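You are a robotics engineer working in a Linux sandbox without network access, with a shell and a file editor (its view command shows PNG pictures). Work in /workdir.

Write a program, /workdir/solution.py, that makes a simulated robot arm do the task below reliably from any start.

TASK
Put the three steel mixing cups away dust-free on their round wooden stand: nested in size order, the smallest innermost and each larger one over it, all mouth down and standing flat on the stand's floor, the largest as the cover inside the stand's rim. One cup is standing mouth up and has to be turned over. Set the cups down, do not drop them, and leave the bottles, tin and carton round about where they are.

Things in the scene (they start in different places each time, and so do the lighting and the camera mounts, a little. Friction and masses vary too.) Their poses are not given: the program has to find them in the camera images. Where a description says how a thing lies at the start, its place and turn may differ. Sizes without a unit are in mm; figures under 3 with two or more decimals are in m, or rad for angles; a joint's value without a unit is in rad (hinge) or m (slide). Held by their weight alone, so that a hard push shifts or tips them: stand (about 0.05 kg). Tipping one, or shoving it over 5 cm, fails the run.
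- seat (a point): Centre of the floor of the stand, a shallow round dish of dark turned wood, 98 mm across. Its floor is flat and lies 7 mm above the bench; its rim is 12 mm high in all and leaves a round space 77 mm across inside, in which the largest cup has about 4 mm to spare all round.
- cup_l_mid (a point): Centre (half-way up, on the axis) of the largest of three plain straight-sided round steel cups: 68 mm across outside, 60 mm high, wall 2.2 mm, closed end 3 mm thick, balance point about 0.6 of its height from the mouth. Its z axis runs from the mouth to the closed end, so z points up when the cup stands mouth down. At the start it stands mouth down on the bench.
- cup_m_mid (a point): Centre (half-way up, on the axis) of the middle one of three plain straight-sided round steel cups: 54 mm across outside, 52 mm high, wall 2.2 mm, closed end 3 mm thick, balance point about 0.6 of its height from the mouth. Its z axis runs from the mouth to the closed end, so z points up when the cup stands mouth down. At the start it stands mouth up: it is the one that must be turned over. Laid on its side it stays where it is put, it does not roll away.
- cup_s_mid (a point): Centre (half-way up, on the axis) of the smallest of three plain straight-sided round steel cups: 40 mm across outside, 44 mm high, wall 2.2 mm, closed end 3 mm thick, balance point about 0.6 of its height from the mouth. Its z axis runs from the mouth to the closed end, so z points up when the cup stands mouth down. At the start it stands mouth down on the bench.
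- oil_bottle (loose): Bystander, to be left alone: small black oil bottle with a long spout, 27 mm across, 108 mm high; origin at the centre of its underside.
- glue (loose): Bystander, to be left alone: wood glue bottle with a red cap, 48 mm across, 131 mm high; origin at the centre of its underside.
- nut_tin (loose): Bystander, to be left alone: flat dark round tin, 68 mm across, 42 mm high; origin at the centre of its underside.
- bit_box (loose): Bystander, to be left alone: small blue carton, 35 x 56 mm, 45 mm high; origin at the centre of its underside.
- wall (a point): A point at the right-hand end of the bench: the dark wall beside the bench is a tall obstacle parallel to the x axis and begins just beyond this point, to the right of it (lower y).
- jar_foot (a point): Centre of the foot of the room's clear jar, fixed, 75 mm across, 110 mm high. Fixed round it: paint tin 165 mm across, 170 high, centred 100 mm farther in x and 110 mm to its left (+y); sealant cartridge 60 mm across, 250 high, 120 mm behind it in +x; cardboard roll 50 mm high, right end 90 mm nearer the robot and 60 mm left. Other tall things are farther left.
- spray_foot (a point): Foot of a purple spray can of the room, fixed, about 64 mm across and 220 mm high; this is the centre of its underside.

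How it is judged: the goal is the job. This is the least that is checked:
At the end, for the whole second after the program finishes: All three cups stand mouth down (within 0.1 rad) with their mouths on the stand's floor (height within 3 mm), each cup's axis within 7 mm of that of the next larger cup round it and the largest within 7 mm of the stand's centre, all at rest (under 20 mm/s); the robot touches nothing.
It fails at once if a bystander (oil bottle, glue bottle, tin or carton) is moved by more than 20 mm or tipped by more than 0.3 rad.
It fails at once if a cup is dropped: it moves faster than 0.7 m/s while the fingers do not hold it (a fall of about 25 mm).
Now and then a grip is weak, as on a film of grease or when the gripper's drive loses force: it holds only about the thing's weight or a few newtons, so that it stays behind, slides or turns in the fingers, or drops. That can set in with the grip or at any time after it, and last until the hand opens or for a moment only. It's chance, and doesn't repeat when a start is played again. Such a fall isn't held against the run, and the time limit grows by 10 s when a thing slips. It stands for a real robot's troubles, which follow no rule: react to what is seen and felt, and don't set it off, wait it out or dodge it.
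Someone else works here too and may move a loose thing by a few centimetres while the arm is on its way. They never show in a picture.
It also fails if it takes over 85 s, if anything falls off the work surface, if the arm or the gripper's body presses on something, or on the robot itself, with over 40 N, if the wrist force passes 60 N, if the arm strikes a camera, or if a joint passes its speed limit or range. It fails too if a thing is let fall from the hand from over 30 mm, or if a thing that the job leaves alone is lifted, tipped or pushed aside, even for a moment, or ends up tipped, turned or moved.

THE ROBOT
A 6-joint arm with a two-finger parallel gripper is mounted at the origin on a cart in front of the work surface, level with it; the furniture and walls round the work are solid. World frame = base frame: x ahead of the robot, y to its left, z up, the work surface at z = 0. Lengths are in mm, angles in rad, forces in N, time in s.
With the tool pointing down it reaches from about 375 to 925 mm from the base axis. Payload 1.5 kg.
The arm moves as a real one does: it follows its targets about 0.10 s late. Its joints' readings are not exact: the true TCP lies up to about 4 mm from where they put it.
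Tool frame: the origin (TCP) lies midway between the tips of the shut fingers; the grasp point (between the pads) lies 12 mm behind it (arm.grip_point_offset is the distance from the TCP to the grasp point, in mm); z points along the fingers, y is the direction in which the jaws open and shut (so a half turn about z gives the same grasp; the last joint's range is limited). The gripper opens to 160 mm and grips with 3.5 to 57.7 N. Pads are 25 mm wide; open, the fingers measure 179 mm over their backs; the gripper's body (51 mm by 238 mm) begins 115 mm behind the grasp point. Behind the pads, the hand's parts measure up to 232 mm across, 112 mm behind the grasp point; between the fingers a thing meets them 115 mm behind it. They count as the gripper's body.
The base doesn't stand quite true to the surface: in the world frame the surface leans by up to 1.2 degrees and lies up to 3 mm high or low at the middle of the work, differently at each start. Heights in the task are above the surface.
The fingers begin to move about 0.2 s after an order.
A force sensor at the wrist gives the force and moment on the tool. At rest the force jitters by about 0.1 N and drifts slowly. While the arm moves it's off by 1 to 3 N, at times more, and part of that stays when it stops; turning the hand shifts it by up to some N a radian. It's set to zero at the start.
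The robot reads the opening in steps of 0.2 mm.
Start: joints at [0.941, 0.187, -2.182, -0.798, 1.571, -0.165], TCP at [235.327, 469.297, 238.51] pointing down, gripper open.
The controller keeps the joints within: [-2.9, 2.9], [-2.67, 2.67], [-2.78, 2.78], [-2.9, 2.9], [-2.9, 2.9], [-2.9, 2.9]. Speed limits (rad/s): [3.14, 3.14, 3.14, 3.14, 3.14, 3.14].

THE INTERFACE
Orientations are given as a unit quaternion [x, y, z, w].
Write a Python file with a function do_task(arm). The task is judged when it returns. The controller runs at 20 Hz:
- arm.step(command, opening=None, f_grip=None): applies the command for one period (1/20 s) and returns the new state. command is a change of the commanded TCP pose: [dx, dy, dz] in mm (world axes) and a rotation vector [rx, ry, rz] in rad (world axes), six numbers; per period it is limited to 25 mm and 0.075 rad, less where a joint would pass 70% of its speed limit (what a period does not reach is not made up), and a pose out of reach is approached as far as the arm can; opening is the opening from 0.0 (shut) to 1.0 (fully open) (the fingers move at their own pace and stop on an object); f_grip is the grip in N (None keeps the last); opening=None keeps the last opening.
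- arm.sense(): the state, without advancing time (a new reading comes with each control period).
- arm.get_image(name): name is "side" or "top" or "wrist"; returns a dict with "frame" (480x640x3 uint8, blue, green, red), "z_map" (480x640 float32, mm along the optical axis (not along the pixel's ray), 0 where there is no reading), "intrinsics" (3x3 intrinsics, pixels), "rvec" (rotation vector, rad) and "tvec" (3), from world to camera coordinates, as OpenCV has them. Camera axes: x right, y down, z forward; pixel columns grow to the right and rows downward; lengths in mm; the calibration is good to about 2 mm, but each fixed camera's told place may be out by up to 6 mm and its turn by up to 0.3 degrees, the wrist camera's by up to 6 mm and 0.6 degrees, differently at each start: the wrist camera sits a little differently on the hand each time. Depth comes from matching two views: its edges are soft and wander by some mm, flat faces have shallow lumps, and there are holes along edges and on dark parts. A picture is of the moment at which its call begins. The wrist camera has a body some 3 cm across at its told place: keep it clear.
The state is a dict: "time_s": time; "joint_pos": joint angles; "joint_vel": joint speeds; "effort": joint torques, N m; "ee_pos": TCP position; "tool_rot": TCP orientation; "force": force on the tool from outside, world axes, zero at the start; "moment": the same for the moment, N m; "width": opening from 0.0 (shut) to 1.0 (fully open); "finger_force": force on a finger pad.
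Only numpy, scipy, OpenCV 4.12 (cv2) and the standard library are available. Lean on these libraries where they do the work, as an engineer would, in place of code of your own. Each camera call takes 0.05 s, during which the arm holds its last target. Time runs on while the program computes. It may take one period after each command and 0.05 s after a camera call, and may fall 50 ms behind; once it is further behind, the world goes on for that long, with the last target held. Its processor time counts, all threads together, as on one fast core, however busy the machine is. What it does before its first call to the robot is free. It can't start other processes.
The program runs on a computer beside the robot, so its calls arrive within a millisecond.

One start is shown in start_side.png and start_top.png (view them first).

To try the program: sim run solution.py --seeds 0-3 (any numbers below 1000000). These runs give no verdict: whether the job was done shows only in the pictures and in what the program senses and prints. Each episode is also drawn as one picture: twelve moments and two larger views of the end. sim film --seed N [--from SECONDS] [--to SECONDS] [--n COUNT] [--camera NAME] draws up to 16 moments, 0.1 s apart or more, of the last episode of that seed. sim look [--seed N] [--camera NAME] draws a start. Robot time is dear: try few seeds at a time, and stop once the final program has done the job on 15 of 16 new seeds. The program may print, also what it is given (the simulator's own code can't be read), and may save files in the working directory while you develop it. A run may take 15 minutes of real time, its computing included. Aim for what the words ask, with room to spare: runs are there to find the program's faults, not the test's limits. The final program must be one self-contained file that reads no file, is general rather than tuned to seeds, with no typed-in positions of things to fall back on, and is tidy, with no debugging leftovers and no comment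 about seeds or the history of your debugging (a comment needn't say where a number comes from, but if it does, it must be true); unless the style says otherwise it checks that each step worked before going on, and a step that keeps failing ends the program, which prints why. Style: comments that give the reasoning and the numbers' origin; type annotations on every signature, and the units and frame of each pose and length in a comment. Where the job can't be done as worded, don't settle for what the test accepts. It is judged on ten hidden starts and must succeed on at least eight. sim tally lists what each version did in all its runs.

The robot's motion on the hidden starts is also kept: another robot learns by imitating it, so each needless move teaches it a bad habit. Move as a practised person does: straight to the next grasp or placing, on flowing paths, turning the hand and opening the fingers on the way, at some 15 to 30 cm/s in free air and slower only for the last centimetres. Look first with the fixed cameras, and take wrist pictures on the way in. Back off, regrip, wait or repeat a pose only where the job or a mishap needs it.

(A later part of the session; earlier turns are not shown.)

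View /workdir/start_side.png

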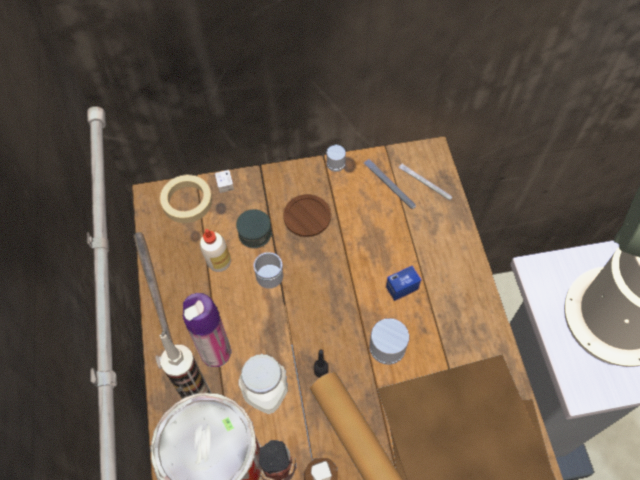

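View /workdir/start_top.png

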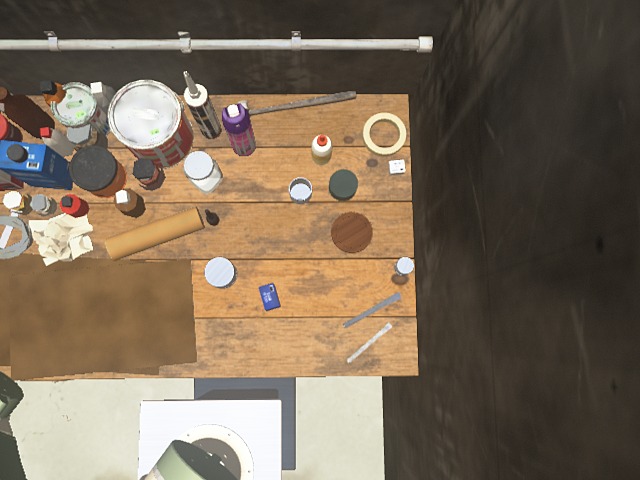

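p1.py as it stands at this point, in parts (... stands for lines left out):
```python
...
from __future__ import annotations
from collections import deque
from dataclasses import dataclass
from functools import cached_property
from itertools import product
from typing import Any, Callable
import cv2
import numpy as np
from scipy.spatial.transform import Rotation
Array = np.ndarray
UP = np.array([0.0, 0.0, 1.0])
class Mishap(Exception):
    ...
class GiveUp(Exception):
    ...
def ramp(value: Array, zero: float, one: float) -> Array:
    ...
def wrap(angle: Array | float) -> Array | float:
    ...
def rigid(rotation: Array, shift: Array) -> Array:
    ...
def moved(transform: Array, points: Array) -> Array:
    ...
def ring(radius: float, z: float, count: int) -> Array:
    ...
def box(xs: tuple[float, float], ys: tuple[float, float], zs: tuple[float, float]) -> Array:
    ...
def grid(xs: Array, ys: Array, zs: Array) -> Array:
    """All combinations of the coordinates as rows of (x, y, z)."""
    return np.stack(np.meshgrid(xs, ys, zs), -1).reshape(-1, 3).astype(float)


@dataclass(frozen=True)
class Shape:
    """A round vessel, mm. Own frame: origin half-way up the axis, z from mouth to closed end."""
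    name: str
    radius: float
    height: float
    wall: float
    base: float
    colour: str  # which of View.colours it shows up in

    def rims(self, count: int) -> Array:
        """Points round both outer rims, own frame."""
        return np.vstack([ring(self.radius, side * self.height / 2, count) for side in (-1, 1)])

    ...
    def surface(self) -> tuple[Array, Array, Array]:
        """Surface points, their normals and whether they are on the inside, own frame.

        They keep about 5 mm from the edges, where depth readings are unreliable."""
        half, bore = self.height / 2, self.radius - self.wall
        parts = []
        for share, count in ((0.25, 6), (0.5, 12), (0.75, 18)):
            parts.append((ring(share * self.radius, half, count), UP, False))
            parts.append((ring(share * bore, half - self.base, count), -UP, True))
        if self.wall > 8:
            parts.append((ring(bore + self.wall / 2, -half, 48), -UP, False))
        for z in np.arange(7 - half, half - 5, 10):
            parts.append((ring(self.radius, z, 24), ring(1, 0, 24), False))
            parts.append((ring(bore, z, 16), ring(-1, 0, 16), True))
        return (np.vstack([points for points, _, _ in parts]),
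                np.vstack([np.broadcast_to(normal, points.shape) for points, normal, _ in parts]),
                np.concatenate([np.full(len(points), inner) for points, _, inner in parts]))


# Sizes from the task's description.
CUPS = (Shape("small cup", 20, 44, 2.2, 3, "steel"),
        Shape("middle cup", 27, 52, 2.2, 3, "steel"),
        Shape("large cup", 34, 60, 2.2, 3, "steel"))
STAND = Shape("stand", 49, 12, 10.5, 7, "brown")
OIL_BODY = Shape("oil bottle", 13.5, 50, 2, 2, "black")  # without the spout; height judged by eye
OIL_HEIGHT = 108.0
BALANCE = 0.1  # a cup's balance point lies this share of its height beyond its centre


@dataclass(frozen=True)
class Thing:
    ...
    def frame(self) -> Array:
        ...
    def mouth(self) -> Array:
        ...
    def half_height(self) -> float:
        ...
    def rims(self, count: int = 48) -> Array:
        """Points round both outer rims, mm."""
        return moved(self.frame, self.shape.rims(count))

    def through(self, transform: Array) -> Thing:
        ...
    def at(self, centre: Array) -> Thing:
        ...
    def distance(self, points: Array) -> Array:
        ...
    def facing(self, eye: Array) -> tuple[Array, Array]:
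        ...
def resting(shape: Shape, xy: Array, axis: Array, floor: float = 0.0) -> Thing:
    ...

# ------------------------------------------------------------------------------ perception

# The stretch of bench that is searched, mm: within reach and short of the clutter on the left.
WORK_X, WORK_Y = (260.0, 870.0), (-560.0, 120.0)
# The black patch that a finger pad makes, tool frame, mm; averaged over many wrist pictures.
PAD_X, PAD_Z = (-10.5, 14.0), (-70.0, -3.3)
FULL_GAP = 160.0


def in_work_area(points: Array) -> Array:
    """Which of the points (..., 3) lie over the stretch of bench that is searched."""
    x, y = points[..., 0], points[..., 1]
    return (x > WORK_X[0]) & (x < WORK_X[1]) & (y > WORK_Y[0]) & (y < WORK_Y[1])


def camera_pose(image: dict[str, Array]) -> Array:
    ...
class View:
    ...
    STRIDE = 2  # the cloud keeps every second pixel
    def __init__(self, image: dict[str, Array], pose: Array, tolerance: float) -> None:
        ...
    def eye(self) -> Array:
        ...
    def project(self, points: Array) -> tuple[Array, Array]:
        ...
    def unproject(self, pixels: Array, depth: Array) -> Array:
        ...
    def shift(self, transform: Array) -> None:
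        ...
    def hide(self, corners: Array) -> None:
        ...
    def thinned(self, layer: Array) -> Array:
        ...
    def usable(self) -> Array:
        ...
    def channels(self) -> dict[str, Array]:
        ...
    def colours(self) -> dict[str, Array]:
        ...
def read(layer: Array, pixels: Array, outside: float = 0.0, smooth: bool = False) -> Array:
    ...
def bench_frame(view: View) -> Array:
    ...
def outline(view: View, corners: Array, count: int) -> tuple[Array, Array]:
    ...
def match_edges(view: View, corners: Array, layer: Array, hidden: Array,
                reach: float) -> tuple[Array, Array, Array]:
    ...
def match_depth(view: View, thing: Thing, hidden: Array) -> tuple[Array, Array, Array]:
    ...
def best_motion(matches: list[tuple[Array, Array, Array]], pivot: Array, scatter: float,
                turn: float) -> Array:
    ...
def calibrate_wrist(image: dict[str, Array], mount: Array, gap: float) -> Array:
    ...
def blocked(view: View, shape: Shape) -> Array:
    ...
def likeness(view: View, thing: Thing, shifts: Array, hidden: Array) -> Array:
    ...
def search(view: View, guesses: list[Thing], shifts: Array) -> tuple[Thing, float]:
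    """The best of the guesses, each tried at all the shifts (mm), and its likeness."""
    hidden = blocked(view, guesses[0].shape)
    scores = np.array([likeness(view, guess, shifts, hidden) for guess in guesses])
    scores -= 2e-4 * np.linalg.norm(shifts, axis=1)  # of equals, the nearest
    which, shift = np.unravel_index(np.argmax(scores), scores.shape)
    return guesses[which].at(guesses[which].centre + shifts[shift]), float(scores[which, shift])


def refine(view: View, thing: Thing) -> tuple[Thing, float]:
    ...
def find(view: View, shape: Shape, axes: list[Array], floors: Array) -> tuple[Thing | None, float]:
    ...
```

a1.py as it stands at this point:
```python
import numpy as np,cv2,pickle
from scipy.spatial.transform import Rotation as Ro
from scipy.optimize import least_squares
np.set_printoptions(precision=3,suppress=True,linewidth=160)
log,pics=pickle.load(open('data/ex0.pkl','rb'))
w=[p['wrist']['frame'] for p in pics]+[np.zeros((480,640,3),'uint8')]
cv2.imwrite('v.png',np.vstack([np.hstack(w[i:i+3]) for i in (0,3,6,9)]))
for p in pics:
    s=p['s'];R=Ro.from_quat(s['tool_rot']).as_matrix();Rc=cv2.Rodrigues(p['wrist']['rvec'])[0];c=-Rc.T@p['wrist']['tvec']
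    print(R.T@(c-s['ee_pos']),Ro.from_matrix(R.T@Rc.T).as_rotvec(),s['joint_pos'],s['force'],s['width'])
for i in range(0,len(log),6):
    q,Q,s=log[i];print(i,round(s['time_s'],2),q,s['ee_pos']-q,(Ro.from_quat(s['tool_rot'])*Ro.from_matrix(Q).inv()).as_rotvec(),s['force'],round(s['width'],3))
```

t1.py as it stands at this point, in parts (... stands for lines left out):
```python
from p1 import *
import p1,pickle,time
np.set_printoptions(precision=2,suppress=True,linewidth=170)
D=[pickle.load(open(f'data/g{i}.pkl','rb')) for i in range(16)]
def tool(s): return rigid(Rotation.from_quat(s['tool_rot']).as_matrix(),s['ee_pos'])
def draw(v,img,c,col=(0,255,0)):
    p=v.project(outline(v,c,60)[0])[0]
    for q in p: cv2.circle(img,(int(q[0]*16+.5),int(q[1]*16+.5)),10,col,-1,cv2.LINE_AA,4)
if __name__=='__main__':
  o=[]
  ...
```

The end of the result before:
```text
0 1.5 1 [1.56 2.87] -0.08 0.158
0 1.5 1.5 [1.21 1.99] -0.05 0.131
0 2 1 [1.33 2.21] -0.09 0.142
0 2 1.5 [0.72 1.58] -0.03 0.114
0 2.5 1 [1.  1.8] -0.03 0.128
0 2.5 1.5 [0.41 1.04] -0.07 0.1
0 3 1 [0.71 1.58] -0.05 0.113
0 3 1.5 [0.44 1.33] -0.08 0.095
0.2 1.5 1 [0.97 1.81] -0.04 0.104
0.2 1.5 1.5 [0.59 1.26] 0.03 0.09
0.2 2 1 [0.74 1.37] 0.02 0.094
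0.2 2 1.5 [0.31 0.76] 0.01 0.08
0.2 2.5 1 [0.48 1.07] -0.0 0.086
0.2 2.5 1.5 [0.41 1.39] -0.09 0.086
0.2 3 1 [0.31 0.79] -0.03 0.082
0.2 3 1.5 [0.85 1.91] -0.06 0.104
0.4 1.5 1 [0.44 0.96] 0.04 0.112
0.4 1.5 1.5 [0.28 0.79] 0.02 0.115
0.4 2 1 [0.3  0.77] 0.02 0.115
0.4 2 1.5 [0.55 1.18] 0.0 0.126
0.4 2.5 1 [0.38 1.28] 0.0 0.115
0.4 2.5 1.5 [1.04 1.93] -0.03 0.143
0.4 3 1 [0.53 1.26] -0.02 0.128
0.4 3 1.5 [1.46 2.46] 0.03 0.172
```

```bash
cd /workdir; python3 - <<'E'
s=open('p1.py').read()
s=s.replace('''    base: float
    colour: str ''','''    base: float
    chamfer: float  # of the closed end's edge
    colour: str ''')
s=s.replace('''        """Points round both outer rims, own frame."""
        return np.vstack([ring(self.radius, side * self.height / 2, count) for side in (-1, 1)])
''','''        """Points round the outer edges, own frame."""
        half, radius = self.height / 2, self.radius - 0.2  # the facets lie just inside the circle
        return np.vstack([ring(radius, -half, count), ring(radius, half - self.chamfer, count),
                          ring(radius - self.chamfer, half, count)])
''')
s=s.replace('"""Points round both outer rims, mm."""','"""Points round the outer edges, mm."""')
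s=s.replace("# Sizes from the task's description.","# Sizes from the task's description; the cups' chamfer was measured in wrist pictures.")
s=s.replace('2.2, 3, "steel"','2.2, 3, 3, "steel"').replace('10.5, 7, "brown"','10.5, 7, 0, "brown"').replace('50, 2, 2, "black"','50, 2, 2, 0, "black"')
s=s.replace('''    scores -= 2e-4 * np.linalg.norm(shifts, axis=1)  # of equals, the nearest
''','''    # Of near equals take the first guess and the smallest shift.
    scores[1:] -= 0.03
    scores -= 2e-4 * np.linalg.norm(shifts, axis=1)
''')
s+='''

def settled(cup: Thing) -> Thing:
    """Remove a fit's slight lean from a vessel that plainly stands or lies flat."""
    axis = np.where([abs(cup.axis[2]) > 0.997] * 2 + [abs(cup.axis[2]) < 0.07], 0.0, cup.axis)
    return Thing(cup.shape, cup.centre, axis / np.linalg.norm(axis))


def turned(thing: Thing, about: Array, angles: Array) -> list[Thing]:
    """Copies of the thing turned round its centre, about a unit vector, by each angle."""
    return [Thing(thing.shape, thing.centre, axis)
            for axis in Rotation.from_rotvec(np.outer(angles, about)).apply(thing.axis)]


def track(view: View, thing: Thing) -> Thing | None:
    """Measure a thing in a wrist picture near where it is expected; None if it isn't seen."""
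    lying = abs(thing.axis[2]) < 0.5
    # First within the fixed cameras' error, then as far as someone may have moved it.
    for span, step, angles in ((12, 3, [0, np.pi]), (72, 6, [0, -0.5, 0.5])):
        steps = np.arange(-span, span + 1, step)
        guesses = turned(thing, UP, np.array(angles)) if lying else [thing]
        fitted, score = refine(view, search(view, guesses, grid(steps, steps, np.zeros(1)))[0])
        if score > CONVINCING:
            return settled(fitted)
    return None


def find_fallen(view: View, shape: Shape, stand: Thing) -> Thing | None:
    """Look for a cup in any pose: first resting on the bench, then leaning on the stand's pile."""
    level = ring(1, 0, 16)
    guess, _ = find(view, shape, [UP, -UP, *level], np.zeros(1))
    if guess is not None:
        fitted, score = refine(view, guess)
        if score > CONVINCING:
            return settled(fitted)
    axes = [UP, -UP, *level[::2]] + [np.sin(lean) * heading + np.cos(lean) * UP
                                    for lean in np.radians([30, 60, 120, 150]) for heading in level[::2]]
    steps = np.arange(-72, 73, 9)
    guess, _ = search(view, [resting(shape, stand.centre, axis) for axis in axes],
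                      grid(steps, steps, np.array([4, 12, 30, 52])))
    fitted, score = refine(view, refine(view, guess)[0])
    return settled(fitted) if score > CONVINCING else None
'''
s=s.replace('''FULL_GAP = 160.0
''','''FULL_GAP = 160.0
CONVINCING = 0.72  # likeness: true fits score about 0.85 to 1, false ones under 0.5
''')
open('p1.py','w').write(s)
E
cat > p2.py <<'E'


# ------------------------------------------------------------------------------ the arm's shape

# Link lengths, mm, fitted to the joint and TCP readings.
SHOULDER_HEIGHT, UPPER_ARM, FOREARM = 339.56, 420.47, 333.94
SIDE_OFFSET, WRIST_LINK, HAND_LENGTH = 86.33, 206.47, 275.17
# Joint ranges for planning: inside the controller's, and clear of folded and singular postures.
JOINT_LOW = np.array([-2.7, -2.5, -2.62, -2.35, 0.4, -2.8])
JOINT_HIGH = np.array([2.7, 2.5, -0.4, 1.0, 2.74, 2.8])
# Radii (mm) of the balls that arm_posture lays over the arm, sized from depth pictures of it.
ARM_RADII = np.array([38.0, 38, 50, 50, 45, 45, 70, 70])
GRIP_DEPTH = 12.0  # the grasp point lies this far behind the TCP, mm
FINGER_ROOM = 13.0  # each open finger passes a cup by this much, mm


def hand_rotation(poses: Array) -> Array:
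    """Rotations (..., 3, 3) from the tool frame for hand poses (..., 5)."""
    cy, sy = np.cos(poses[..., 3]), np.sin(poses[..., 3])
    ct, st = np.cos(poses[..., 4]), np.sin(poses[..., 4])
    entries = [cy * ct, sy, cy * st, sy * ct, -cy, sy * st, st, 0 * st, -ct]
    return np.stack(entries, -1).reshape(*poses.shape[:-1], 3, 3)


def hand_frame(pose: Array) -> Array:
    """4x4 transform from the tool frame for one hand pose."""
    return rigid(hand_rotation(pose), pose[:3])


def hand_poses(points: Array, yaws: Array, tilt: float, anchor: Array) -> Array:
    """Hand poses (points, yaws, 5) that bring `anchor` (tool frame, mm) to each point (mm)."""
    poses = np.zeros((len(points), len(yaws), 5))
    poses[..., 3], poses[..., 4] = yaws, tilt
    poses[..., :3] = points[:, None] - hand_rotation(poses[0]) @ anchor
    return poses


def arm_posture(poses: Array) -> tuple[Array, Array]:
    """Joint angles (n, 6) and the centres of the arm's balls (n, 8, 3; mm) for hand poses (n, 5).

    The bench's small lean is ignored. A pose out of reach gives a straight elbow."""
    rotation = hand_rotation(poses)
    fingers = rotation[..., 2]
    wrist = poses[:, :3] - HAND_LENGTH * fingers
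    radius = np.maximum(np.hypot(wrist[:, 0], wrist[:, 1]), SIDE_OFFSET)
    q1 = np.arctan2(wrist[:, 1], wrist[:, 0]) - np.arcsin(SIDE_OFFSET / radius)
    ahead = np.column_stack([np.cos(q1), np.sin(q1), 0 * q1])
    left = np.cross(UP, ahead)

    def along(pitch: Array) -> Array:
        """Unit vectors in the arm's plane, `pitch` from the vertical."""
        return np.sin(pitch)[:, None] * ahead + np.cos(pitch)[:, None] * UP

    pitch = np.arctan2(-fingers[:, 2], np.sum(fingers * ahead, axis=1))
    link = along(pitch)
    joint4 = wrist - WRIST_LINK * link
    out, high = np.sum(joint4 * ahead, axis=1), joint4[:, 2] - SHOULDER_HEIGHT
    bend = np.arccos(np.clip((out ** 2 + high ** 2 - UPPER_ARM ** 2 - FOREARM ** 2)
                             / (2 * UPPER_ARM * FOREARM), -1, 1))
    q2 = np.arctan2(out, high) - np.arctan2(FOREARM * np.sin(bend), UPPER_ARM + FOREARM * np.cos(bend))
    q5 = np.arccos(-np.sum(fingers * left, axis=1))
    q6 = np.arctan2(np.sum(rotation[..., 1] * link, axis=1), np.sum(rotation[..., 0] * link, axis=1))
    q6 = q1 - poses[:, 3] + wrap(q6 - q1 + poses[:, 3])  # the yaw counts whole turns
    elbow = SHOULDER_HEIGHT * UP + UPPER_ARM * along(q2)
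    forearm_end = joint4 - SIDE_OFFSET * left
    balls = [wrist - 65 * link, wrist - 130 * link, joint4, forearm_end,
             (elbow + 3 * forearm_end) / 4, (elbow + forearm_end) / 2, elbow, elbow + 130 * left]
    return np.column_stack([q1, q2, -bend, pitch - q2 - bend, q5, q6]), np.stack(balls, axis=1)


def open_gap(shape: Shape) -> float:
    """Opening with which the fingers pass round a cup, mm."""
    return 2 * (shape.radius + FINGER_ROOM)


def hand_balls(gap: float, load: Thing | None = None) -> Array:
    """Balls [x, y, z, radius] (tool frame, mm) that cover the hand, open by `gap`, and its load."""
    balls = [(x, side * (gap / 2 + 5), z, 6.5)
             for side in (-1, 1) for x in (-7, 7) for z in (-5, -17, -29, -42)]
    balls += [(0, side * (gap / 2 + 7), z, 14) for side in (-1, 1) for z in (-60, -82, -104)]
    balls += [(0, y, z, 32) for y in np.linspace(-92, 92, 6) for z in (-148, -192)]
    balls += [(69, 13, -200, 22), (0, 0, -240, 34), (0, 0, -HAND_LENGTH - 8, 40)]  # camera, wrist
    if load is not None:
        balls += [(*point, 1.0) for point in load.rims(8)[:16]] + [(*load.centre, load.shape.radius)]
    return np.array(balls)


# ------------------------------------------------------------------------------ obstacles

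class Site:
    """What stands on the bench: the cups and the stand as things, all else as a height map."""

    CELL, TOP = 5.0, 280.0  # mm; whatever reaches TOP counts as endlessly high
    ORIGIN, SIZE = np.array([200.0, -560.0]), (152, 232)  # corner (mm) and cells in x and y

    def __init__(self, top: View) -> None:
        """Find everything in the top camera's picture."""
        points = top.cloud[top.solid & in_work_area(top.cloud)]
        self.wall = float(np.median(points[(points[:, 2] > self.TOP) & (points[:, 2] < 500), 1]))
        self.things: dict[Shape, Thing] = {}
        self.heights = np.zeros(self.SIZE, np.float32)
        self.cached: tuple[Shape | None, Array] | None = None
        for shape, axis in ((CUPS[0], UP), (CUPS[1], -UP), (CUPS[2], UP), (STAND, -UP)):
            thing, score = find(top, shape, [axis], np.zeros(1))
            if thing is None or score < 0.55:
                raise GiveUp(f"the {shape.name} is not to be seen")
            self.things[shape] = thing

        top.cloud[..., 2] = cv2.blur(top.cloud[..., 2], (2, 2))
        usable = top.solid & (top.cloud[..., 1] > self.wall + 20)
        for thing in self.things.values():
            usable &= thing.distance(top.cloud) > 12
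        heights = self.highest(top.cloud[usable & (top.cloud[..., 2] < self.TOP + 20)])
        # Depth from so far off loses thin tips, like the glue's nozzle and the oil bottle's spout.
        self.heights = np.where(heights > 11, heights + 25 * (heights > 75), 0).astype(np.float32)
        oil, _ = find(top, OIL_BODY, [UP], np.zeros(1))
        if oil is not None:
            self.heights[self.footprint(oil, 3)] = OIL_HEIGHT
        # Files and the mat are too flat for the height map, but no place to lay a cup.
        mat = cv2.morphologyEx(top.colours["brown"], cv2.MORPH_OPEN, np.ones((11, 11), np.uint8))
        litter = top.thinned(np.maximum(top.colours["steel"], mat)) > 0.8
        self.littered = self.highest(top.cloud[litter & usable]) > -np.inf

    def cells(self, points: Array) -> tuple[Array, Array]:
        """Map indices of points (..., 2 or 3; mm); points off the map get its nearest edge."""
        return tuple(np.clip(((points[..., k] - self.ORIGIN[k]) / self.CELL).astype(np.int32),
                             0, self.SIZE[k] - 1) for k in (0, 1))

    def highest(self, points: Array) -> Array:
        """Height of the highest of the points in each cell, mm; -inf where there is none."""
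        inside = points[:, :2] - self.ORIGIN
        points = points[np.all((inside > 0) & (inside < self.CELL * np.array(self.SIZE)), axis=1)]
        heights = np.full(self.SIZE[0] * self.SIZE[1], -np.inf)
        np.maximum.at(heights, np.ravel_multi_index(self.cells(points), self.SIZE), points[:, 2])
        return heights.reshape(self.SIZE)

    def footprint(self, thing: Thing, margin: float) -> Array:
        """The cells that lie under a thing or within `margin` mm of it."""
        spots = (thing.rims(16)[:, None] + ring(margin, 0, 8)).reshape(-1, 3)
        corners = np.column_stack(self.cells(spots)[::-1])
        return cv2.fillConvexPoly(np.zeros(self.SIZE, np.uint8), cv2.convexHull(corners), 1) > 0

    def put(self, thing: Thing) -> None:
        """Record a thing's place; whatever the map showed there was the thing itself."""
        self.things[thing.shape] = thing
        self.heights[self.footprint(thing, 3)] = 0
        self.cached = None

    def absorb(self, view: View) -> None:
        """Bring the height map up to date from a wrist picture."""
        points = view.cloud[view.usable & (view.thinned(view.depth) < 450)][::2]
        for thing in self.things.values():
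            near = np.linalg.norm(points[:, :2] - thing.centre[:2], axis=1) < 60
            near[near] = (thing.distance(points[near]) < 9) & (points[near, 2] > 4)
            points = points[~near]
        seen = self.highest(points)
        # Only seeing bare bench proves a cell free: a tall thing's top may be out of the picture.
        self.heights = np.where(seen > 7, np.maximum(self.heights, seen),
                                np.where(seen > -5, 0, self.heights)).astype(np.float32)
        self.cached = None

    def relief(self, without: Shape | None) -> Array:
        """Height (mm) of everything but one cup."""
        heights = self.heights.copy()
        heights[:, :int((self.wall - self.ORIGIN[1]) / self.CELL) + 1] = self.TOP + self.CELL
        for thing in self.things.values():
            if thing.shape is not without:
                under = self.footprint(thing, 0)
                heights[under] = np.maximum(heights[under], thing.centre[2] + thing.half_height)
        return heights

    def distances(self, without: Shape | None) -> Array:
        """Distance (mm) to everything but the bench and one cup, indexed by level, x and y."""
        if self.cached is None or self.cached[0] is not without:
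            heights = self.relief(without)
            flat = np.stack([cv2.distanceTransform((heights < z).astype(np.uint8), cv2.DIST_L2, 3)
                             for z in np.arange(self.CELL / 2, self.TOP, self.CELL)]) ** 2
            squared = flat.copy()
            for below in (1, 2, 3, 4, 6, 8, 11, 14):
                np.minimum(squared[below:], flat[:-below] + below ** 2, out=squared[below:])
            self.cached = (without, np.sqrt(squared) * self.CELL - self.CELL / 2)
        return self.cached[1]

    def clearance(self, poses: Array, balls: Array, without: Shape | None) -> Array:
        """Least room (mm) round the arm and hand at poses (..., 5); -inf if it can't get there."""
        flat = poses.reshape(-1, 5)
        joints, arm = arm_posture(flat)
        hand = balls[:, :3] @ hand_rotation(flat).transpose(0, 2, 1) + flat[:, None, :3]
        centres = np.concatenate([hand, arm], axis=1).astype(np.float32)
        radii = np.concatenate([balls[:, 3], ARM_RADII])
        field = self.distances(without)
        level = np.clip((centres[..., 2] / self.CELL).astype(np.int32), 0, len(field) - 1)
        # The bench's height is known far better than the map, so room above it counts fourfold.
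        room = np.minimum(field[(level, *self.cells(centres))] - radii, 4 * (centres[..., 2] - radii))
        possible = (np.all((joints > JOINT_LOW) & (joints < JOINT_HIGH), axis=1)
                    & (np.hypot(arm[:, 3, 0], arm[:, 3, 1]) > 160))  # forearm clear of the base
        return np.where(possible, room.min(axis=1), -np.inf).reshape(poses.shape[:-1])

    def free_spots(self, shape: Shape, start: Array) -> Array:
        """Places (n, 2; mm) to put a cup down, nearest to the way from `start` to the stand."""
        free = ((self.relief(shape) == 0) & ~self.littered).astype(np.uint8)
        room = cv2.distanceTransform(free, cv2.DIST_L2, 5) * self.CELL
        spots = grid(np.arange(WORK_X[0] + 60, WORK_X[1] - 60, 25),
                     np.arange(self.wall + 90, WORK_Y[1] - 60, 25), np.zeros(1))[:, :2]
        spots = spots[room[self.cells(spots)] > shape.radius + 26]
        way = (np.linalg.norm(spots - start[:2], axis=1)
               + np.linalg.norm(spots - self.things[STAND].centre[:2], axis=1))
        return spots[np.argsort(way)[:100]]

    def headroom(self, pose: Array, load: Thing | None) -> float:
        """How far (mm) the hand must rise from a pose before it is free to move sideways."""
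        if load is None:
            centre, lowest = pose[:3], pose[2] - 12.5 * abs(np.sin(pose[4]))  # a pad's corner
        else:
            cup = load.through(hand_frame(pose))
            centre, lowest = cup.centre, cup.centre[2] - cup.half_height
        tops = [thing.centre[2] + thing.half_height for thing in self.things.values()
                if (load is None or thing.shape is not load.shape)
                and np.linalg.norm(thing.centre[:2] - centre[:2]) < thing.shape.radius + 20]
        return max(0.0, max(tops, default=0.0) + 16 - lowest)

    def seat(self, shape: Shape) -> Array:
        """Where a cup's centre belongs, mm: the play is shared between stand and inner cup."""
        stand = self.things[STAND]
        index = CUPS.index(shape)
        inner = self.things[CUPS[index - 1]] if index else stand
        return np.array([*(stand.centre[:2] + inner.centre[:2]) / 2, self.floor + shape.height / 2])

    @property
    def floor(self) -> float:
        """Height of the stand's floor, mm."""
        return self.things[STAND].centre[2] - STAND.height / 2 + STAND.base

    def off_centre(self, shape: Shape) -> float:
        """How far a cup is from the stand's axis, mm."""
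        return float(np.linalg.norm((self.things[shape].centre - self.things[STAND].centre)[:2]))

    def is_seated(self, shape: Shape) -> bool:
        """Whether a cup stands mouth down on the stand's floor with room for the next over it."""
        cup = self.things[shape]
        return cup.axis[2] > 0.997 and abs(cup.mouth[2] - self.floor) < 2.5 and self.off_centre(shape) < 5.5


# ------------------------------------------------------------------------------ planning

PERIOD = 0.05
CRUISE, NEAR_SPEED, CREEP_SPEED = 280.0, 90.0, 15.0  # mm/s: free air, by a cup, touching down
ACCELERATION = 600.0  # mm/s^2, between NEAR_SPEED and CRUISE
TURN_SPEED, JOINT_SPEED = 1.35, 1.9  # rad/s, under the controller's 1.5 and 2.2
YAWS = np.radians(np.arange(-210, 196, 15))
TILTS = np.radians(np.arange(-60, 61, 15))
MAX_TILT = np.radians(63)  # further over, the wrist camera comes too near the bench
LOWEST_GRASP = 25.0  # mm above the bench: a leaning pad's corner is 17 mm below the grasp point
QUARTER = np.pi / 2


def crowding(clearance: Array) -> Array:
    """What a tight spot is worth avoiding, in seconds. The map can be some 13 mm out."""
    return np.where(clearance > 0, 0.8 * (np.maximum(26 - clearance, 0) / 10) ** 2, np.inf)


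def effort(start: Array, goal: Array) -> Array:
    """Rough time (s) between hand poses, plus a little for any travel or turning."""
    change = goal - start
    travel = np.linalg.norm(change[..., :3], axis=-1) / CRUISE
    turning = np.hypot(change[..., 3], change[..., 4]) / TURN_SPEED
    return np.maximum(travel, turning) + 0.3 * (travel + turning)


def carrying_effort(start: Array, goal: Array) -> Array:
    """Like effort; the camera should lead, or the load hides the goal all the way."""
    way = (goal - start)[..., :2]
    ahead = way[..., 0] * np.cos(goal[..., 3]) + way[..., 1] * np.sin(goal[..., 3])
    return effort(start, goal) + 0.8 * np.maximum(0.3 - ahead / (np.linalg.norm(way, axis=-1) + 1), 0)


def lean_in_hand(load: Thing) -> float:
    """A held cup's turn about the jaws' axis; 0 when its mouth points along the fingers."""
    return float(np.arctan2(-load.axis[0], -load.axis[2]))


def grasp_pose(cup: Thing, yaw: float, tilt: float) -> Array:
    """Hand pose that takes a cup at its balance point, where its weight cannot turn it."""
    point = cup.centre + BALANCE * cup.shape.height * cup.axis
    point[2] = max(point[2], LOWEST_GRASP)
    if abs(cup.axis[2]) < 1:  # the jaws must be square to its axis
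        heading = np.arctan2(cup.axis[1], cup.axis[0])
        yaw += wrap(2 * (heading - yaw)) / 2
    return hand_poses(point[None], np.array([yaw]), tilt, -GRIP_DEPTH * UP)[0, 0]


def placing_pose(load: Thing, centre: Array, yaw: float, rest: float) -> Array:
    """Hand pose that has the load at `centre` (mm), turned by `rest` from mouth down."""
    return hand_poses(centre[None], np.array([yaw]), wrap(rest - lean_in_hand(load)), load.centre)[0, 0]


@dataclass(frozen=True)
class Placing:
    """Where to set a cup down: on the stand, or else at `spot` (x, y in mm) on the bench."""
    spot: Array | None
    yaw: float
    rest: float  # the cup's turn from mouth down: 0, a quarter either way or a half
    cost: float

    def pose(self, site: Site, load: Thing) -> Array:
        """The hand pose at which the load touches down."""
        shape = load.shape
        if self.spot is None:
            return placing_pose(load, site.seat(shape), self.yaw, self.rest)
        height = shape.radius if abs(self.rest) == QUARTER else shape.height / 2
        return placing_pose(load, np.array([*self.spot, height]), self.yaw, self.rest)


class Planner:
    """Chooses how to take one cup and where to put it, looking ahead as far as the stand."""

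    def __init__(self, site: Site, shape: Shape, start: Array, for_stand: bool) -> None:
        """`start`: where the cup is, mm. `for_stand`: False if it is only to be cleared away."""
        self.site, self.shape, self.start, self.for_stand = site, shape, start, for_stand
        self.balls = hand_balls(open_gap(shape))
        self.known: dict[tuple[bool, int], tuple[Array, Array]] = {}

    def pose_cost(self, poses: Array) -> Array:
        """Cost (s) of working at these hand poses."""
        return crowding(self.site.clearance(poses, self.balls, self.shape)) + 0.4 * poses[..., 4] ** 2

    @cached_property
    def spots(self) -> Array:
        """Free places on the bench (n, 2), mm."""
        return self.site.free_spots(self.shape, self.start)

    def options(self, on_stand: bool, tilt: float) -> tuple[Array, Array]:
        """Hand poses (places, yaws, 5) round the cup on the stand or the bench, and their costs."""
        key = (on_stand, round(np.degrees(tilt)))
        if key not in self.known:
            if on_stand:
                points = self.site.seat(self.shape)[None] + BALANCE * self.shape.height * UP
            else:
                points = np.pad(self.spots, ((0, 0), (0, 1)), constant_values=LOWEST_GRASP + 2)
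            poses = hand_poses(points, YAWS, tilt, -GRIP_DEPTH * UP)
            self.known[key] = (poses, self.pose_cost(poses))
        return self.known[key]

    def onward_cost(self, rest: float, tilt: float) -> Array:
        """Cost (places, yaws) of swinging over a cup just laid down, and taking it to the stand."""
        costs = []
        for regrasp in np.sign(rest) * TILTS[-3:]:
            poses, cost = self.options(False, regrasp)
            final, final_cost = self.options(True, regrasp - rest)
            onward = np.min(carrying_effort(poses[:, :, None], final[0]) + final_cost[0], axis=-1)
            costs.append(cost + onward + abs(regrasp - tilt) / TURN_SPEED)
        return np.min(costs, axis=0) + self.options(False, 0.0)[1]

    def placing(self, starts: Array, start_costs: Array, load: Thing,
                direct: bool) -> tuple[int, Placing]:
        """The cheapest of the hand poses `starts` (n, 5), and the best placing from it: straight
        onto the stand if `direct`, else on the bench."""
        best = (0, Placing(None, 0.0, 0.0, np.inf))
        for rest in (0.0,) if direct else (0.0, QUARTER, -QUARTER, np.pi):
            tilt = wrap(rest - lean_in_hand(load))
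            if abs(tilt) > MAX_TILT or (not direct and len(self.spots) == 0):
                continue
            poses, costs = self.options(direct, tilt)
            if not direct and self.for_stand:
                # Laying a cup on its side is the useful step; standing it up is a last resort.
                onward = self.onward_cost(rest, tilt) if abs(rest) == QUARTER else np.inf
                costs = costs + np.minimum(onward, 40 + 10 * rest)
            travel = (carrying_effort if direct else effort)(starts[:, None, None], poses)
            total = start_costs[:, None, None] + travel + costs
            start, place, yaw = np.unravel_index(np.argmin(total), total.shape)
            if total[start, place, yaw] < best[1].cost:
                best = (start, Placing(None if direct else self.spots[place], YAWS[yaw], rest,
                                       total[start, place, yaw]))
        return best

    def best_placing(self, hand: Array, load: Thing) -> Placing:
        """The best placing for a cup held at the pose `hand`."""
        for direct in (True, False) if self.for_stand else (False,):
            placing = self.placing(hand[None], np.zeros(1), load, direct)[1]
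            if np.isfinite(placing.cost):
                return placing
        raise GiveUp(f"there is no room to set the {self.shape.name} down")

    def best_grasp(self, hand: Array) -> tuple[Array, Placing]:
        """The best grasp pose to go to from the pose `hand`, and the placing that follows it."""
        cup = self.site.things[self.shape]
        if abs(cup.axis[2]) == 1:
            families = [YAWS]
        else:  # within a family the cup sits alike in the hand
            heading = np.arctan2(cup.axis[1], cup.axis[0])
            families = [heading + np.pi * np.array(turns) for turns in ((-2, 0, 2), (-1, 1))]
        for direct in (True, False) if self.for_stand else (False,):
            choices = []
            for yaws, tilt in product(families, TILTS):
                poses = np.array([grasp_pose(cup, yaw, tilt) for yaw in yaws])
                costs = effort(hand, poses) + self.pose_cost(poses)
                load = cup.through(np.linalg.inv(hand_frame(poses[0])))
                few = np.argsort(costs)[:len(costs) if direct else 8]
                if np.isfinite(costs[few[0]]):
                    start, placing = self.placing(poses[few], costs[few], load, direct)
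                    choices.append((poses[few[start]], placing))
            choices = [choice for choice in choices if np.isfinite(choice[1].cost)]
            if choices:
                return min(choices, key=lambda choice: choice[1].cost)
        raise GiveUp(f"there is no room to take the {self.shape.name}")


def arcs(start: Array, goal: Array, styles: Array, count: int) -> Array:
    """Curves (styles, count, 5) that leave `start` upwards and come down to `goal` (hand poses).

    A style is [pull upwards at the start (mm), at the goal (mm), bulge away from the wall (mm),
    share of the way at which the hand begins to turn, share at which it has turned]."""
    u = np.linspace(0, 1, count)
    leave, arrive, bulge, begin, end = styles.T[:, :, None]
    turn = np.clip((u - begin) / (end - begin), 0, 1)
    progress = np.stack([np.broadcast_to(u, turn.shape)] * 3 + [turn] * 2, -1)
    curves = start + (goal - start) * progress ** 2 * (3 - 2 * progress)
    curves[..., 2] += 3 * u * (1 - u) * (leave * (1 - u) + arrive * u)
    curves[..., 1] += bulge * np.sin(np.pi * u) ** 2
    return curves


ARC_STYLES = np.array([(leave, arrive, *variant)
                       for leave, arrive in product((20, 70, 140, 240), (35, 80, 150, 250))
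                       for variant in ((0, 0, 1), (0, 0.25, 1), (0, 0, 0.75), (90, 0.15, 0.85))], float)


def step_times(curves: Array, speed: Array | float) -> Array:
    """Time (s) for each step along curves (..., n, 5) at `speed` mm/s, or slower while turning."""
    steps = np.diff(curves, axis=-2)
    return np.maximum(np.linalg.norm(steps[..., :3], axis=-1) / speed,
                      np.hypot(steps[..., 3], steps[..., 4]) / TURN_SPEED)


def timed(curve: Array, speed: Array | float) -> Array:
    """One hand pose per control period along a curve (n, 5), without its first."""
    joint_steps = np.abs(np.diff(arm_posture(curve)[0], axis=0)).max(axis=1)
    clock = np.cumsum([0, *np.maximum(step_times(curve, speed), joint_steps / JOINT_SPEED)])
    ticks = np.linspace(0, clock[-1], int(np.ceil(clock[-1] / PERIOD)) + 1)[1:]
    return np.column_stack([np.interp(ticks, clock, column) for column in curve.T])


def raised(pose: Array, height: float) -> Array:
    """The hand pose `height` mm higher."""
    return pose + [0, 0, height, 0, 0]


def straight(start: Array, goal: Array, speed: float) -> Array:
    """One hand pose per control period along a straight line at `speed` mm/s."""
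    return timed(np.linspace(start, goal, 20), speed)


@dataclass(frozen=True)
class Route:
    """Hand poses, one per period; the first `rise` go straight up, the last `descent` down."""
    poses: Array
    rise: int
    descent: int


def plan_route(site: Site, start: Array, goal: Array, gap: float, load: Thing | None) -> Route:
    """The quickest roomy way between two hand poses, with the fingers `gap` mm apart."""
    balls, without = hand_balls(gap, load), load.shape if load else None
    top, entry = raised(start, site.headroom(start, load)), raised(goal, site.headroom(goal, load))
    curves = arcs(top, entry, ARC_STYLES, 24)
    tight = crowding(site.clearance(curves[:, 1:-1], balls, without))
    costs = step_times(curves, CRUISE).sum(axis=1) + tight.mean(axis=1) + 0.4 * tight.max(axis=1)
    if not np.isfinite(costs.min()):
        raise Mishap("there is no clear way")
    curve = arcs(top, entry, ARC_STYLES[[np.argmin(costs)]], 80)[0]
    lengths = np.linalg.norm(np.diff(curve[:, :3], axis=0), axis=1)
    to_an_end = np.minimum(np.cumsum(lengths), np.cumsum(lengths[::-1])[::-1])
    speed = np.minimum(np.sqrt(NEAR_SPEED ** 2 + 2 * ACCELERATION * to_an_end), CRUISE)
    rise, descent = straight(start, top, 1.5 * NEAR_SPEED), straight(entry, goal, NEAR_SPEED)
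    return Route(np.vstack([rise, timed(curve, speed), descent]), len(rise), len(descent))


def plan_swing(site: Site, start: Array, goal: Array, shape: Shape) -> Route | None:
    """The direct way to a grasp, if the open fingers are already on either side of the cup."""
    if np.linalg.norm((goal - start)[:2]) > 35 or abs(goal[3] - start[3]) > 0.3:
        return None
    line, balls = np.linspace(start, goal, 12), hand_balls(open_gap(shape))
    centres = balls[:, :3] @ hand_rotation(line).transpose(0, 2, 1) + line[:, None, :3]
    if (np.min(site.things[shape].distance(centres) - balls[:, 3]) < 4
            or site.clearance(line, balls, shape).min() < 3):
        return None
    return Route(straight(start, goal, NEAR_SPEED), 0, 0)
E
cat > p3.py <<'E'


# ------------------------------------------------------------------------------ motion

# The controller's first target as the task gives it (world frame; yaw = joint 1 - joint 6).
# Commands are changes of that target, and the readings at the start sag some mm below it.
START_POSE = np.array([235.327, 469.297, 238.51, 1.106, 0.0])
GRIP_FORCE = 22.0  # N: ample for a cup, yet it slides before a jam nears the wrist's 60 N
BUMP_FORCE, TOUCH_FORCE = 9.0, 4.0  # N; the sensor is off by up to 3 N in motion


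class Bump(Mishap):
    """The hand or its load met something."""


class Robot:
    """Streams hand poses to the arm, smoothed so that corners and corrections flow."""

    WINDOW = np.hanning(11)[1:-1] / np.hanning(11).sum()  # 0.45 s

    def __init__(self, arm: Any) -> None:
        """Calibrate the wrist camera and find the bench in the top camera's picture."""
        self.arm, self.state = arm, arm.sense()
        wrist, top = arm.get_image("wrist"), arm.get_image("top")
        tool = rigid(Rotation.from_quat(self.state["tool_rot"]).as_matrix(), self.state["ee_pos"])
        self.told_mount = np.linalg.inv(tool) @ camera_pose(wrist)  # 4x4, camera to tool frame
        self.mount = calibrate_wrist(wrist, self.told_mount, self.gap)
        self.top = View(top, camera_pose(top), 12.0)
        self.from_world = bench_frame(self.top)  # 4x4, as the top camera has it
        self.top.shift(self.from_world)
        self.level = 0.0  # mm by which the wrist camera finds the bench higher than that

        self.target = hand_frame(START_POSE)  # 4x4, world frame: the controller's target
        self.lead = np.array([*moved(self.from_world, START_POSE[:3]), *START_POSE[3:]])
        self.recent = deque([np.append(self.lead, 0.0)] * len(self.WINDOW), len(self.WINDOW))
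        self.sent = deque([self.recent[0]] * 3, 3)
        self.path = np.zeros((0, 5))
        self.opening = FULL_GAP
        self.forces = deque([self.state["force"]] * 8, 8)

    @property
    def gap(self) -> float:
        """The opening as read, mm."""
        return self.state["width"] * FULL_GAP

    @property
    def to_bench(self) -> Array:
        """4x4 transform from the world frame."""
        return rigid(np.eye(3), -self.level * UP) @ self.from_world

    @property
    def tool(self) -> Array:
        """4x4 transform from the tool frame, as the joints read."""
        return self.to_bench @ rigid(Rotation.from_quat(self.state["tool_rot"]).as_matrix(),
                                     self.state["ee_pos"])

    @property
    def push(self) -> Array:
        """The force that has come on in the last 0.2 s or so, N; slow drift doesn't count."""
        return self.forces[-1] - np.median(list(self.forces)[:5], axis=0)

    def step(self) -> None:
        """Advance one period along the path; at its end, come to rest."""
        if len(self.path):
            self.lead, self.path = self.path[0], self.path[1:]
        self.recent.append(np.append(self.lead, self.level))
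        smooth = self.WINDOW @ np.array(self.recent)
        self.sent.append(smooth)
        wanted = np.linalg.inv(self.from_world) @ hand_frame(raised(smooth[:5], smooth[5]))
        shift = wanted[:3, 3] - self.target[:3, 3]
        turn = Rotation.from_matrix(wanted[:3, :3] @ self.target[:3, :3].T).as_rotvec()
        # Stay within the controller's limits, so that its target remains known.
        shift *= min(1.0, 24.0 / (np.linalg.norm(shift) + 1e-9))
        turn *= min(1.0, 0.074 / (np.linalg.norm(turn) + 1e-9))
        self.target = rigid(Rotation.from_rotvec(turn).as_matrix() @ self.target[:3, :3],
                            self.target[:3, 3] + shift)
        self.state = self.arm.step(np.concatenate([shift, turn]), self.opening / FULL_GAP, GRIP_FORCE)
        self.forces.append(self.state["force"])

    def stop_dead(self) -> None:
        """Stop where the arm is now: it trails its targets by two periods."""
        self.recent.extend([self.sent[0]] * len(self.WINDOW))
        self.lead, self.path = raised(self.sent[0][:5], self.sent[0][5] - self.level), self.path[:0]

    def wait(self, seconds: float, until: Callable[[], bool] = lambda: False) -> bool:
        """Keep stepping until the condition holds; False if the time ran out first."""
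        for _ in range(round(seconds / PERIOD)):
            self.step()
            if until():
                return True
        return False

    def wrist_view(self, focus: Array) -> tuple[View, Array]:
        """A wrist picture, levelled on the bench round `focus` (mm), and the tool's 4x4 frame."""
        gap, image = self.gap, self.arm.get_image("wrist")
        tool = camera_pose(image) @ np.linalg.inv(self.told_mount)
        view = View(image, self.to_bench @ tool @ self.mount, 4.0)
        body = box((-26, 26), (-119, 119), (-130, -110))
        fingers = [np.vstack([box((-13, 13), (side * gap / 2, side * (gap / 2 + thickness)), (z, z))
                              for z, thickness in ((0, 10), (-115, 22))]) for side in (-1, 1)]
        for part in (body, *fingers):
            view.hide(moved(self.to_bench @ tool, part))
        points = view.cloud[view.usable][::7]
        heights = points[np.linalg.norm(points[:, :2] - focus[:2], axis=1) < 160, 2]
        heights = heights[np.abs(heights) < 15]
        if len(heights) > 150:
            rise = np.median(heights[np.abs(heights - np.percentile(heights, 35)) < 2.5])
            self.level += rise
            view.shift(rigid(np.eye(3), -rise * UP))
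        return view, self.to_bench @ tool

    def fixed_view(self, name: str) -> View:
        """A picture from a fixed camera, levelled on the bench."""
        image = self.arm.get_image(name)
        view = View(image, camera_pose(image), 12.0)
        view.shift(bench_frame(view))
        return view


# ------------------------------------------------------------------------------ the job

EARLY_LOOK = 13  # periods between the two pictures on the way in
CREEP = 4.0  # mm above and below the expected touch-down that are crept through
SLIP = 6.0  # mm that a cup's mouth may shift in the fingers before it counts as a slip
TRIES = 6  # grasps per cup


class Job:
    """The sequence of the work, with its checks and recoveries."""

    def __init__(self, arm: Any) -> None:
        self.robot = Robot(arm)
        self.site = Site(self.robot.top)
        self.load: Thing | None = None  # the cup in the hand, tool frame

    def run(self) -> None:
        """Move cups until all three are seen seated, then withdraw."""
        tries = dict.fromkeys(CUPS, 0)
        while True:
            shape, for_stand = self.next_cup()
            try:
                if shape is None:
                    shape = CUPS[-1]
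                    return self.withdraw()
                tries[shape] += 1
                if tries[shape] > TRIES:
                    raise GiveUp(f"the {shape.name} is still not in place after {TRIES} tries")
                self.place(self.pick(shape, for_stand), for_stand)
            except Mishap as mishap:
                print(f"{self.robot.state['time_s']:.1f} s, {shape.name}: {mishap}")
                self.recover(shape)

    def next_cup(self) -> tuple[Shape | None, bool]:
        """The cup to move next, and whether it is for the stand or only in the way there."""
        for index, shape in enumerate(CUPS):
            if not self.site.is_seated(shape):
                for later in CUPS[:index:-1]:
                    if self.site.off_centre(later) < later.radius + 40:
                        return later, False
                return shape, True
        return None, False

    def advance(self, leave: int = 0) -> None:
        """Follow the path until `leave` periods of it remain, watching force and grip."""
        while len(self.robot.path) > leave:
            self.robot.step()
            self.check_grip()
            if np.linalg.norm(self.robot.push) > BUMP_FORCE:
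                self.robot.stop_dead()
                raise Bump("the hand met something")

    def check_grip(self) -> None:
        """Raise if the fingers have closed on nothing."""
        if self.load is not None and self.robot.gap < 2 * self.load.shape.radius - 8:
            raise Mishap("it slipped out of the fingers")

    def look(self, focus: Array) -> View:
        """Take a wrist picture of the bench round `focus` (mm) and measure the load in it."""
        view, tool = self.robot.wrist_view(focus)
        if self.load is not None:
            cup, score = refine(view, self.load.through(tool))
            if score < CONVINCING:  # it can only have slid or turned between the pads
                guesses = turned(self.load.through(tool), tool[:3, 1], np.arange(18) * np.pi / 9)
                shifts = grid(np.arange(-36, 37, 6), np.zeros(1), np.arange(-24, 49, 6))
                cup, score = refine(view, search(view, guesses, shifts @ tool[:3, :3].T)[0])
            if score < CONVINCING:
                raise Mishap("it is no longer in the hand")
            self.load = cup.through(np.linalg.inv(tool))
            view.hide(cup.rims(16))
        return view

    def track_stand(self, view: View) -> bool:
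        """Measure the stand if it is in sight; the cups on it go with it."""
        before = self.site.things[STAND]
        stand = track(view, before)
        if stand is not None:
            riders = [self.site.things[shape] for shape in CUPS if self.site.off_centre(shape) < 15]
            for thing in (*riders, before):
                self.site.put(thing.at(thing.centre + stand.centre - before.centre))
        return stand is not None

    def steer(self, old: Array, new: Array, balls: Array, shape: Shape) -> bool:
        """Bend the rest of the path from one goal pose to another; False if that won't do."""
        path = self.robot.path + (new - old)
        if np.linalg.norm((new - old)[:3]) > 16 or np.abs(new - old)[3:].max() > 0.15:
            return False
        if self.site.clearance(np.vstack([path[::2], new]), balls, shape).min() < 0:
            return False
        self.robot.path = path
        return True

    def approach(self, shape: Shape, goal: Array) -> Array | None:
        """Go to a grasp pose, correcting it on the way in. Returns the pose reached, or None if
        the cup or its surroundings have changed so much that it needs a new plan."""
        robot, site = self.robot, self.site
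        route = (plan_swing(site, robot.lead, goal, shape)
                 or plan_route(site, robot.lead, goal, open_gap(shape), None))
        robot.path = route.poses
        last_look = max(route.descent, 5)
        self.advance(max(len(route.poses) - route.rise - 2, last_look))  # clear of the last cup
        robot.opening = open_gap(shape)
        for leave in (last_look + EARLY_LOOK, last_look):
            if leave > max(len(robot.path), last_look):
                continue
            self.advance(leave)
            view = self.look(goal)
            cup = track(view, site.things[shape])
            if cup is None and leave == last_look:
                raise Mishap("it is not where it was")
            if cup is not None:
                flipped = cup.axis @ site.things[shape].axis < 0
                site.put(cup)
                site.absorb(view)
                old, goal = goal, grasp_pose(cup, *goal[3:])
                if flipped or not self.steer(old, goal, hand_balls(open_gap(shape)), shape):
                    return None
        self.advance()
        return goal

    def pick(self, shape: Shape, for_stand: bool) -> Placing:
        """Take hold of a cup; returns the placing that the grasp was chosen for."""
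        robot, site = self.robot, self.site
        for _ in range(4):
            planner = Planner(site, shape, site.things[shape].centre, for_stand)
            goal, placing = planner.best_grasp(robot.lead)
            if self.approach(shape, goal) is not None:
                break
        else:
            raise Mishap("no grasp held up to a closer look")
        robot.wait(0.2)  # the fingers' delay then covers the rest of the smoothed stop
        robot.opening = 0.0
        diameter = 2 * shape.radius
        robot.wait(1.5, lambda: robot.state["finger_force"] > 0.6 * GRIP_FORCE or robot.gap < diameter - 8)
        if abs(robot.gap - diameter) > 4:
            raise Mishap(f"the fingers closed to {robot.gap:.0f} mm")
        load = site.things[shape].through(np.linalg.inv(robot.tool))
        self.load = load.at(load.centre * [1, 0, 1])  # the jaws have centred it
        return placing

    def carry(self, placing: Placing) -> bool:
        """Carry the load to just above its place, correcting on the way in. Returns False if the
        load has slipped or the place has changed so much that it needs a new plan."""
        robot, site, shape = self.robot, self.site, self.load.shape
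        goal = raised(placing.pose(site, self.load), CREEP)
        route = plan_route(site, robot.lead, goal, 2 * shape.radius, self.load)
        robot.path = route.poses
        looks = [route.descent + EARLY_LOOK, route.descent]
        lifted = len(route.poses) - route.rise - 7  # by now a cup that stays behind shows it
        for leave in [lifted] * (lifted > looks[0] + 6) + looks:
            if leave > len(robot.path) - 4 and leave != route.descent:
                continue
            self.advance(leave)
            before = self.load
            view = self.look(goal)
            if leave in looks:
                if placing.spot is None:
                    self.track_stand(view)
                site.absorb(view)
            if np.linalg.norm(self.load.mouth - before.mouth) > SLIP:
                print(f"{robot.state['time_s']:.1f} s, {shape.name}: it has shifted in the fingers")
                return False
            old, goal = goal, raised(placing.pose(site, self.load), CREEP)
            if not self.steer(old, goal, hand_balls(2 * shape.radius), shape):
                return False
        self.advance()
        return True

    def touch_down(self, placing: Placing) -> bool:
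        """Creep down until the load bears; False if it then isn't down on its place."""
        robot = self.robot
        floor = self.site.floor if placing.spot is None else 0.0

        def height() -> float:
            """Of the load's lowest point above its place, mm."""
            cup = self.load.through(robot.tool)
            return cup.centre[2] - cup.half_height - floor

        robot.path = straight(robot.lead, raised(robot.lead, -2 * CREEP), CREEP_SPEED)
        felt = robot.wait(len(robot.path) * PERIOD + 0.3, lambda: robot.push[2] > TOUCH_FORCE)
        robot.stop_dead()
        self.check_grip()
        if not felt or abs(height()) > 2:  # it may have slid in the fingers
            self.look(robot.lead)
        return height() < 2.5

    def place(self, placing: Placing, for_stand: bool) -> None:
        """Set the load down, let go and see how it stands."""
        robot, site, shape = self.robot, self.site, self.load.shape
        for _ in range(5):
            try:
                if self.carry(placing) and self.touch_down(placing):
                    break
            except Bump as bump:
                print(f"{robot.state['time_s']:.1f} s, {shape.name}: {bump}")
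                robot.wait(0.2)
                self.look(robot.lead)
                cup = self.load.through(robot.tool)
                if cup.centre[2] - cup.half_height < site.floor + 2.5:
                    break  # it hung low in the fingers and is down already
            placing = Planner(site, shape, robot.lead, for_stand).best_placing(robot.lead, self.load)
        else:
            raise GiveUp(f"the {shape.name} cannot be set down")
        cup = self.release()
        view = self.look(cup.centre)
        if site.off_centre(shape) < 60:
            self.track_stand(view)
        seen = track(view, cup)
        if seen is None:
            raise Mishap("it is not where it was set down")
        site.put(seen)

    def release(self) -> Thing:
        """Open the fingers; returns where the load should now be."""
        robot = self.robot
        cup, self.load = self.load.through(robot.tool), None
        self.site.things[cup.shape] = cup
        robot.opening = open_gap(cup.shape)
        if not robot.wait(1.5, lambda: robot.gap > robot.opening - FINGER_ROOM):
            raise GiveUp("the fingers do not open")
        return cup

    def rise(self, height: float, speed: float) -> None:
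        """Go straight up by `height` mm at `speed` mm/s and come to rest."""
        robot = self.robot
        robot.path = straight(robot.lead, raised(robot.lead, height), speed)
        robot.wait(len(robot.path) * PERIOD + 0.45)

    def withdraw(self) -> None:
        """Leave the finished pile and check that it stayed as it was."""
        self.rise(self.site.headroom(self.robot.lead, None) + 40, 1.7 * NEAR_SPEED)
        cover = self.site.things[CUPS[-1]]
        view = self.look(cover.centre)
        self.track_stand(view)
        seen = track(view, cover)
        if seen is not None:
            self.site.put(seen)
        if seen is None or not self.site.is_seated(cover.shape):
            raise Mishap("it did not stay seated")

    def recover(self, shape: Shape) -> None:
        """Stop, open the hand and find the cup again: from here, else from higher up."""
        robot, site = self.robot, self.site
        robot.path = robot.path[:0]
        if self.load is not None:
            self.release()
        robot.opening = open_gap(shape)
        robot.wait(0.5)  # the hand comes to rest, and so does a fallen cup
        if self.relocate(shape):
            return
        self.rise(max(220 - robot.lead[2], 20), CRUISE)
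        if self.relocate(shape):
            return
        for name in ("top", "side"):
            view = robot.fixed_view(name)
            for other in CUPS:
                if other is not shape:
                    view.hide(site.things[other].rims(16))
            cup, score = find(view, shape, [UP, -UP, *ring(1, 0, 12)], np.zeros(1))
            if cup is not None and score > CONVINCING:
                return site.put(cup)
        raise GiveUp(f"the {shape.name} cannot be found")

    def relocate(self, shape: Shape) -> bool:
        """Look for a cup with the wrist camera, and at the pile if the cup may have hit it."""
        site = self.site
        view = self.look(self.robot.lead)
        self.track_stand(view)
        cup = track(view, site.things[shape]) or find_fallen(view, shape, site.things[STAND])
        if cup is None:
            return False
        site.put(cup)
        index = CUPS.index(shape)
        if index and 15 < site.off_centre(shape) < 150 and site.is_seated(CUPS[index - 1]):
            view.hide(cup.rims(16))
            inner = (track(view, site.things[CUPS[index - 1]])
                     or find_fallen(view, CUPS[index - 1], site.things[STAND]))
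            if inner is not None:
                site.put(inner)
        return True


def do_task(arm: Any) -> None:
    """Entry point: nest the three cups on the stand."""
    cv2.setNumThreads(1)
    try:
        job = Job(arm)
        job.run()
        print(f"Done: the largest cup stands {job.site.off_centre(CUPS[-1]):.1f} mm off the stand's centre.")
    except GiveUp as reason:
        print(f"Stopped: {reason}.")
E
cat > build.sh <<'E'
cat p1.py p2.py p3.py > solution.py
E
sh build.sh
cat > t6.py <<'E'
from solution import *
import pickle,time,sys
cv2.setNumThreads(1)
np.set_printoptions(precision=0,suppress=True,linewidth=170)
log,pics=pickle.load(open('data/ex0.pkl','rb'))
for p in pics[4:11:2]:
    s=p['s'];R=Rotation.from_quat(s['tool_rot']).as_matrix();yaw=np.arctan2(R[0,1],-R[1,1]);tilt=np.arcsin(R[2,0])
    print((arm_posture(np.array([[*s['ee_pos'],yaw,tilt]]))[0][0]-s['joint_pos'])*1000)
deg=lambda p:np.r_[p[:3],np.degrees(p[3:])]
o=[]
for i in range(16):
    d=pickle.load(open(f'data/g{i}.pkl','rb'));t=time.time()
    v=View(d['top'],camera_pose(d['top']),12);v.shift(bench_frame(v));S=Site(v);print(i,'wall',round(S.wall),round(time.time()-t,2))
    im=cv2.applyColorMap(np.clip(S.relief(None)*1.5,0,255).astype('uint8'),cv2.COLORMAP_TURBO);im[S.littered&(S.relief(None)==0)]=128
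    im[S.cells(S.free_spots(CUPS[1],S.things[CUPS[1]].centre))]=255
    o.append(cv2.resize(im[::-1,::-1][:,60:],None,fx=2.5,fy=2.5,interpolation=cv2.INTER_NEAREST))
    hand=START_POSE.copy()
    try:
      for sh in (CUPS[0],CUPS[1],CUPS[1],CUPS[2]):
        t=time.time();P=Planner(S,sh,S.things[sh].centre,True);g,pl=P.best_grasp(hand);t1=time.time()
        r=plan_swing(S,hand,g,sh) or plan_route(S,hand,g,open_gap(sh),None);t2=time.time()
        load=S.things[sh].through(np.linalg.inv(hand_frame(g)));e=pl.pose(S,load)
        b=hand_balls(open_gap(sh));c0=S.clearance(r.poses,b,sh).min()
        r2=plan_route(S,g,e,2*sh.radius,load)
        print('  ',sh.name[:5],deg(g),deg(e),'clr',np.array([c0,S.clearance(g,b,sh),S.clearance(r2.poses,b,sh).min(),S.clearance(e,b,sh)]),'T',len(r.poses)/20,len(r2.poses)/20,'zmax',np.array([r.poses[:,2].max(),r2.poses[:,2].max()]),'cpu',round(t1-t,2),round(t2-t1,2))
        S.put(settled(load.through(hand_frame(e))));hand=e
    except (Mishap,GiveUp) as x: print('FAIL',x)
cv2.imwrite('v.png',np.vstack([np.hstack(o[i:i+4]) for i in range(0,16,4)]))
E
OMP_NUM_THREADS=1 python3 t6.py
```

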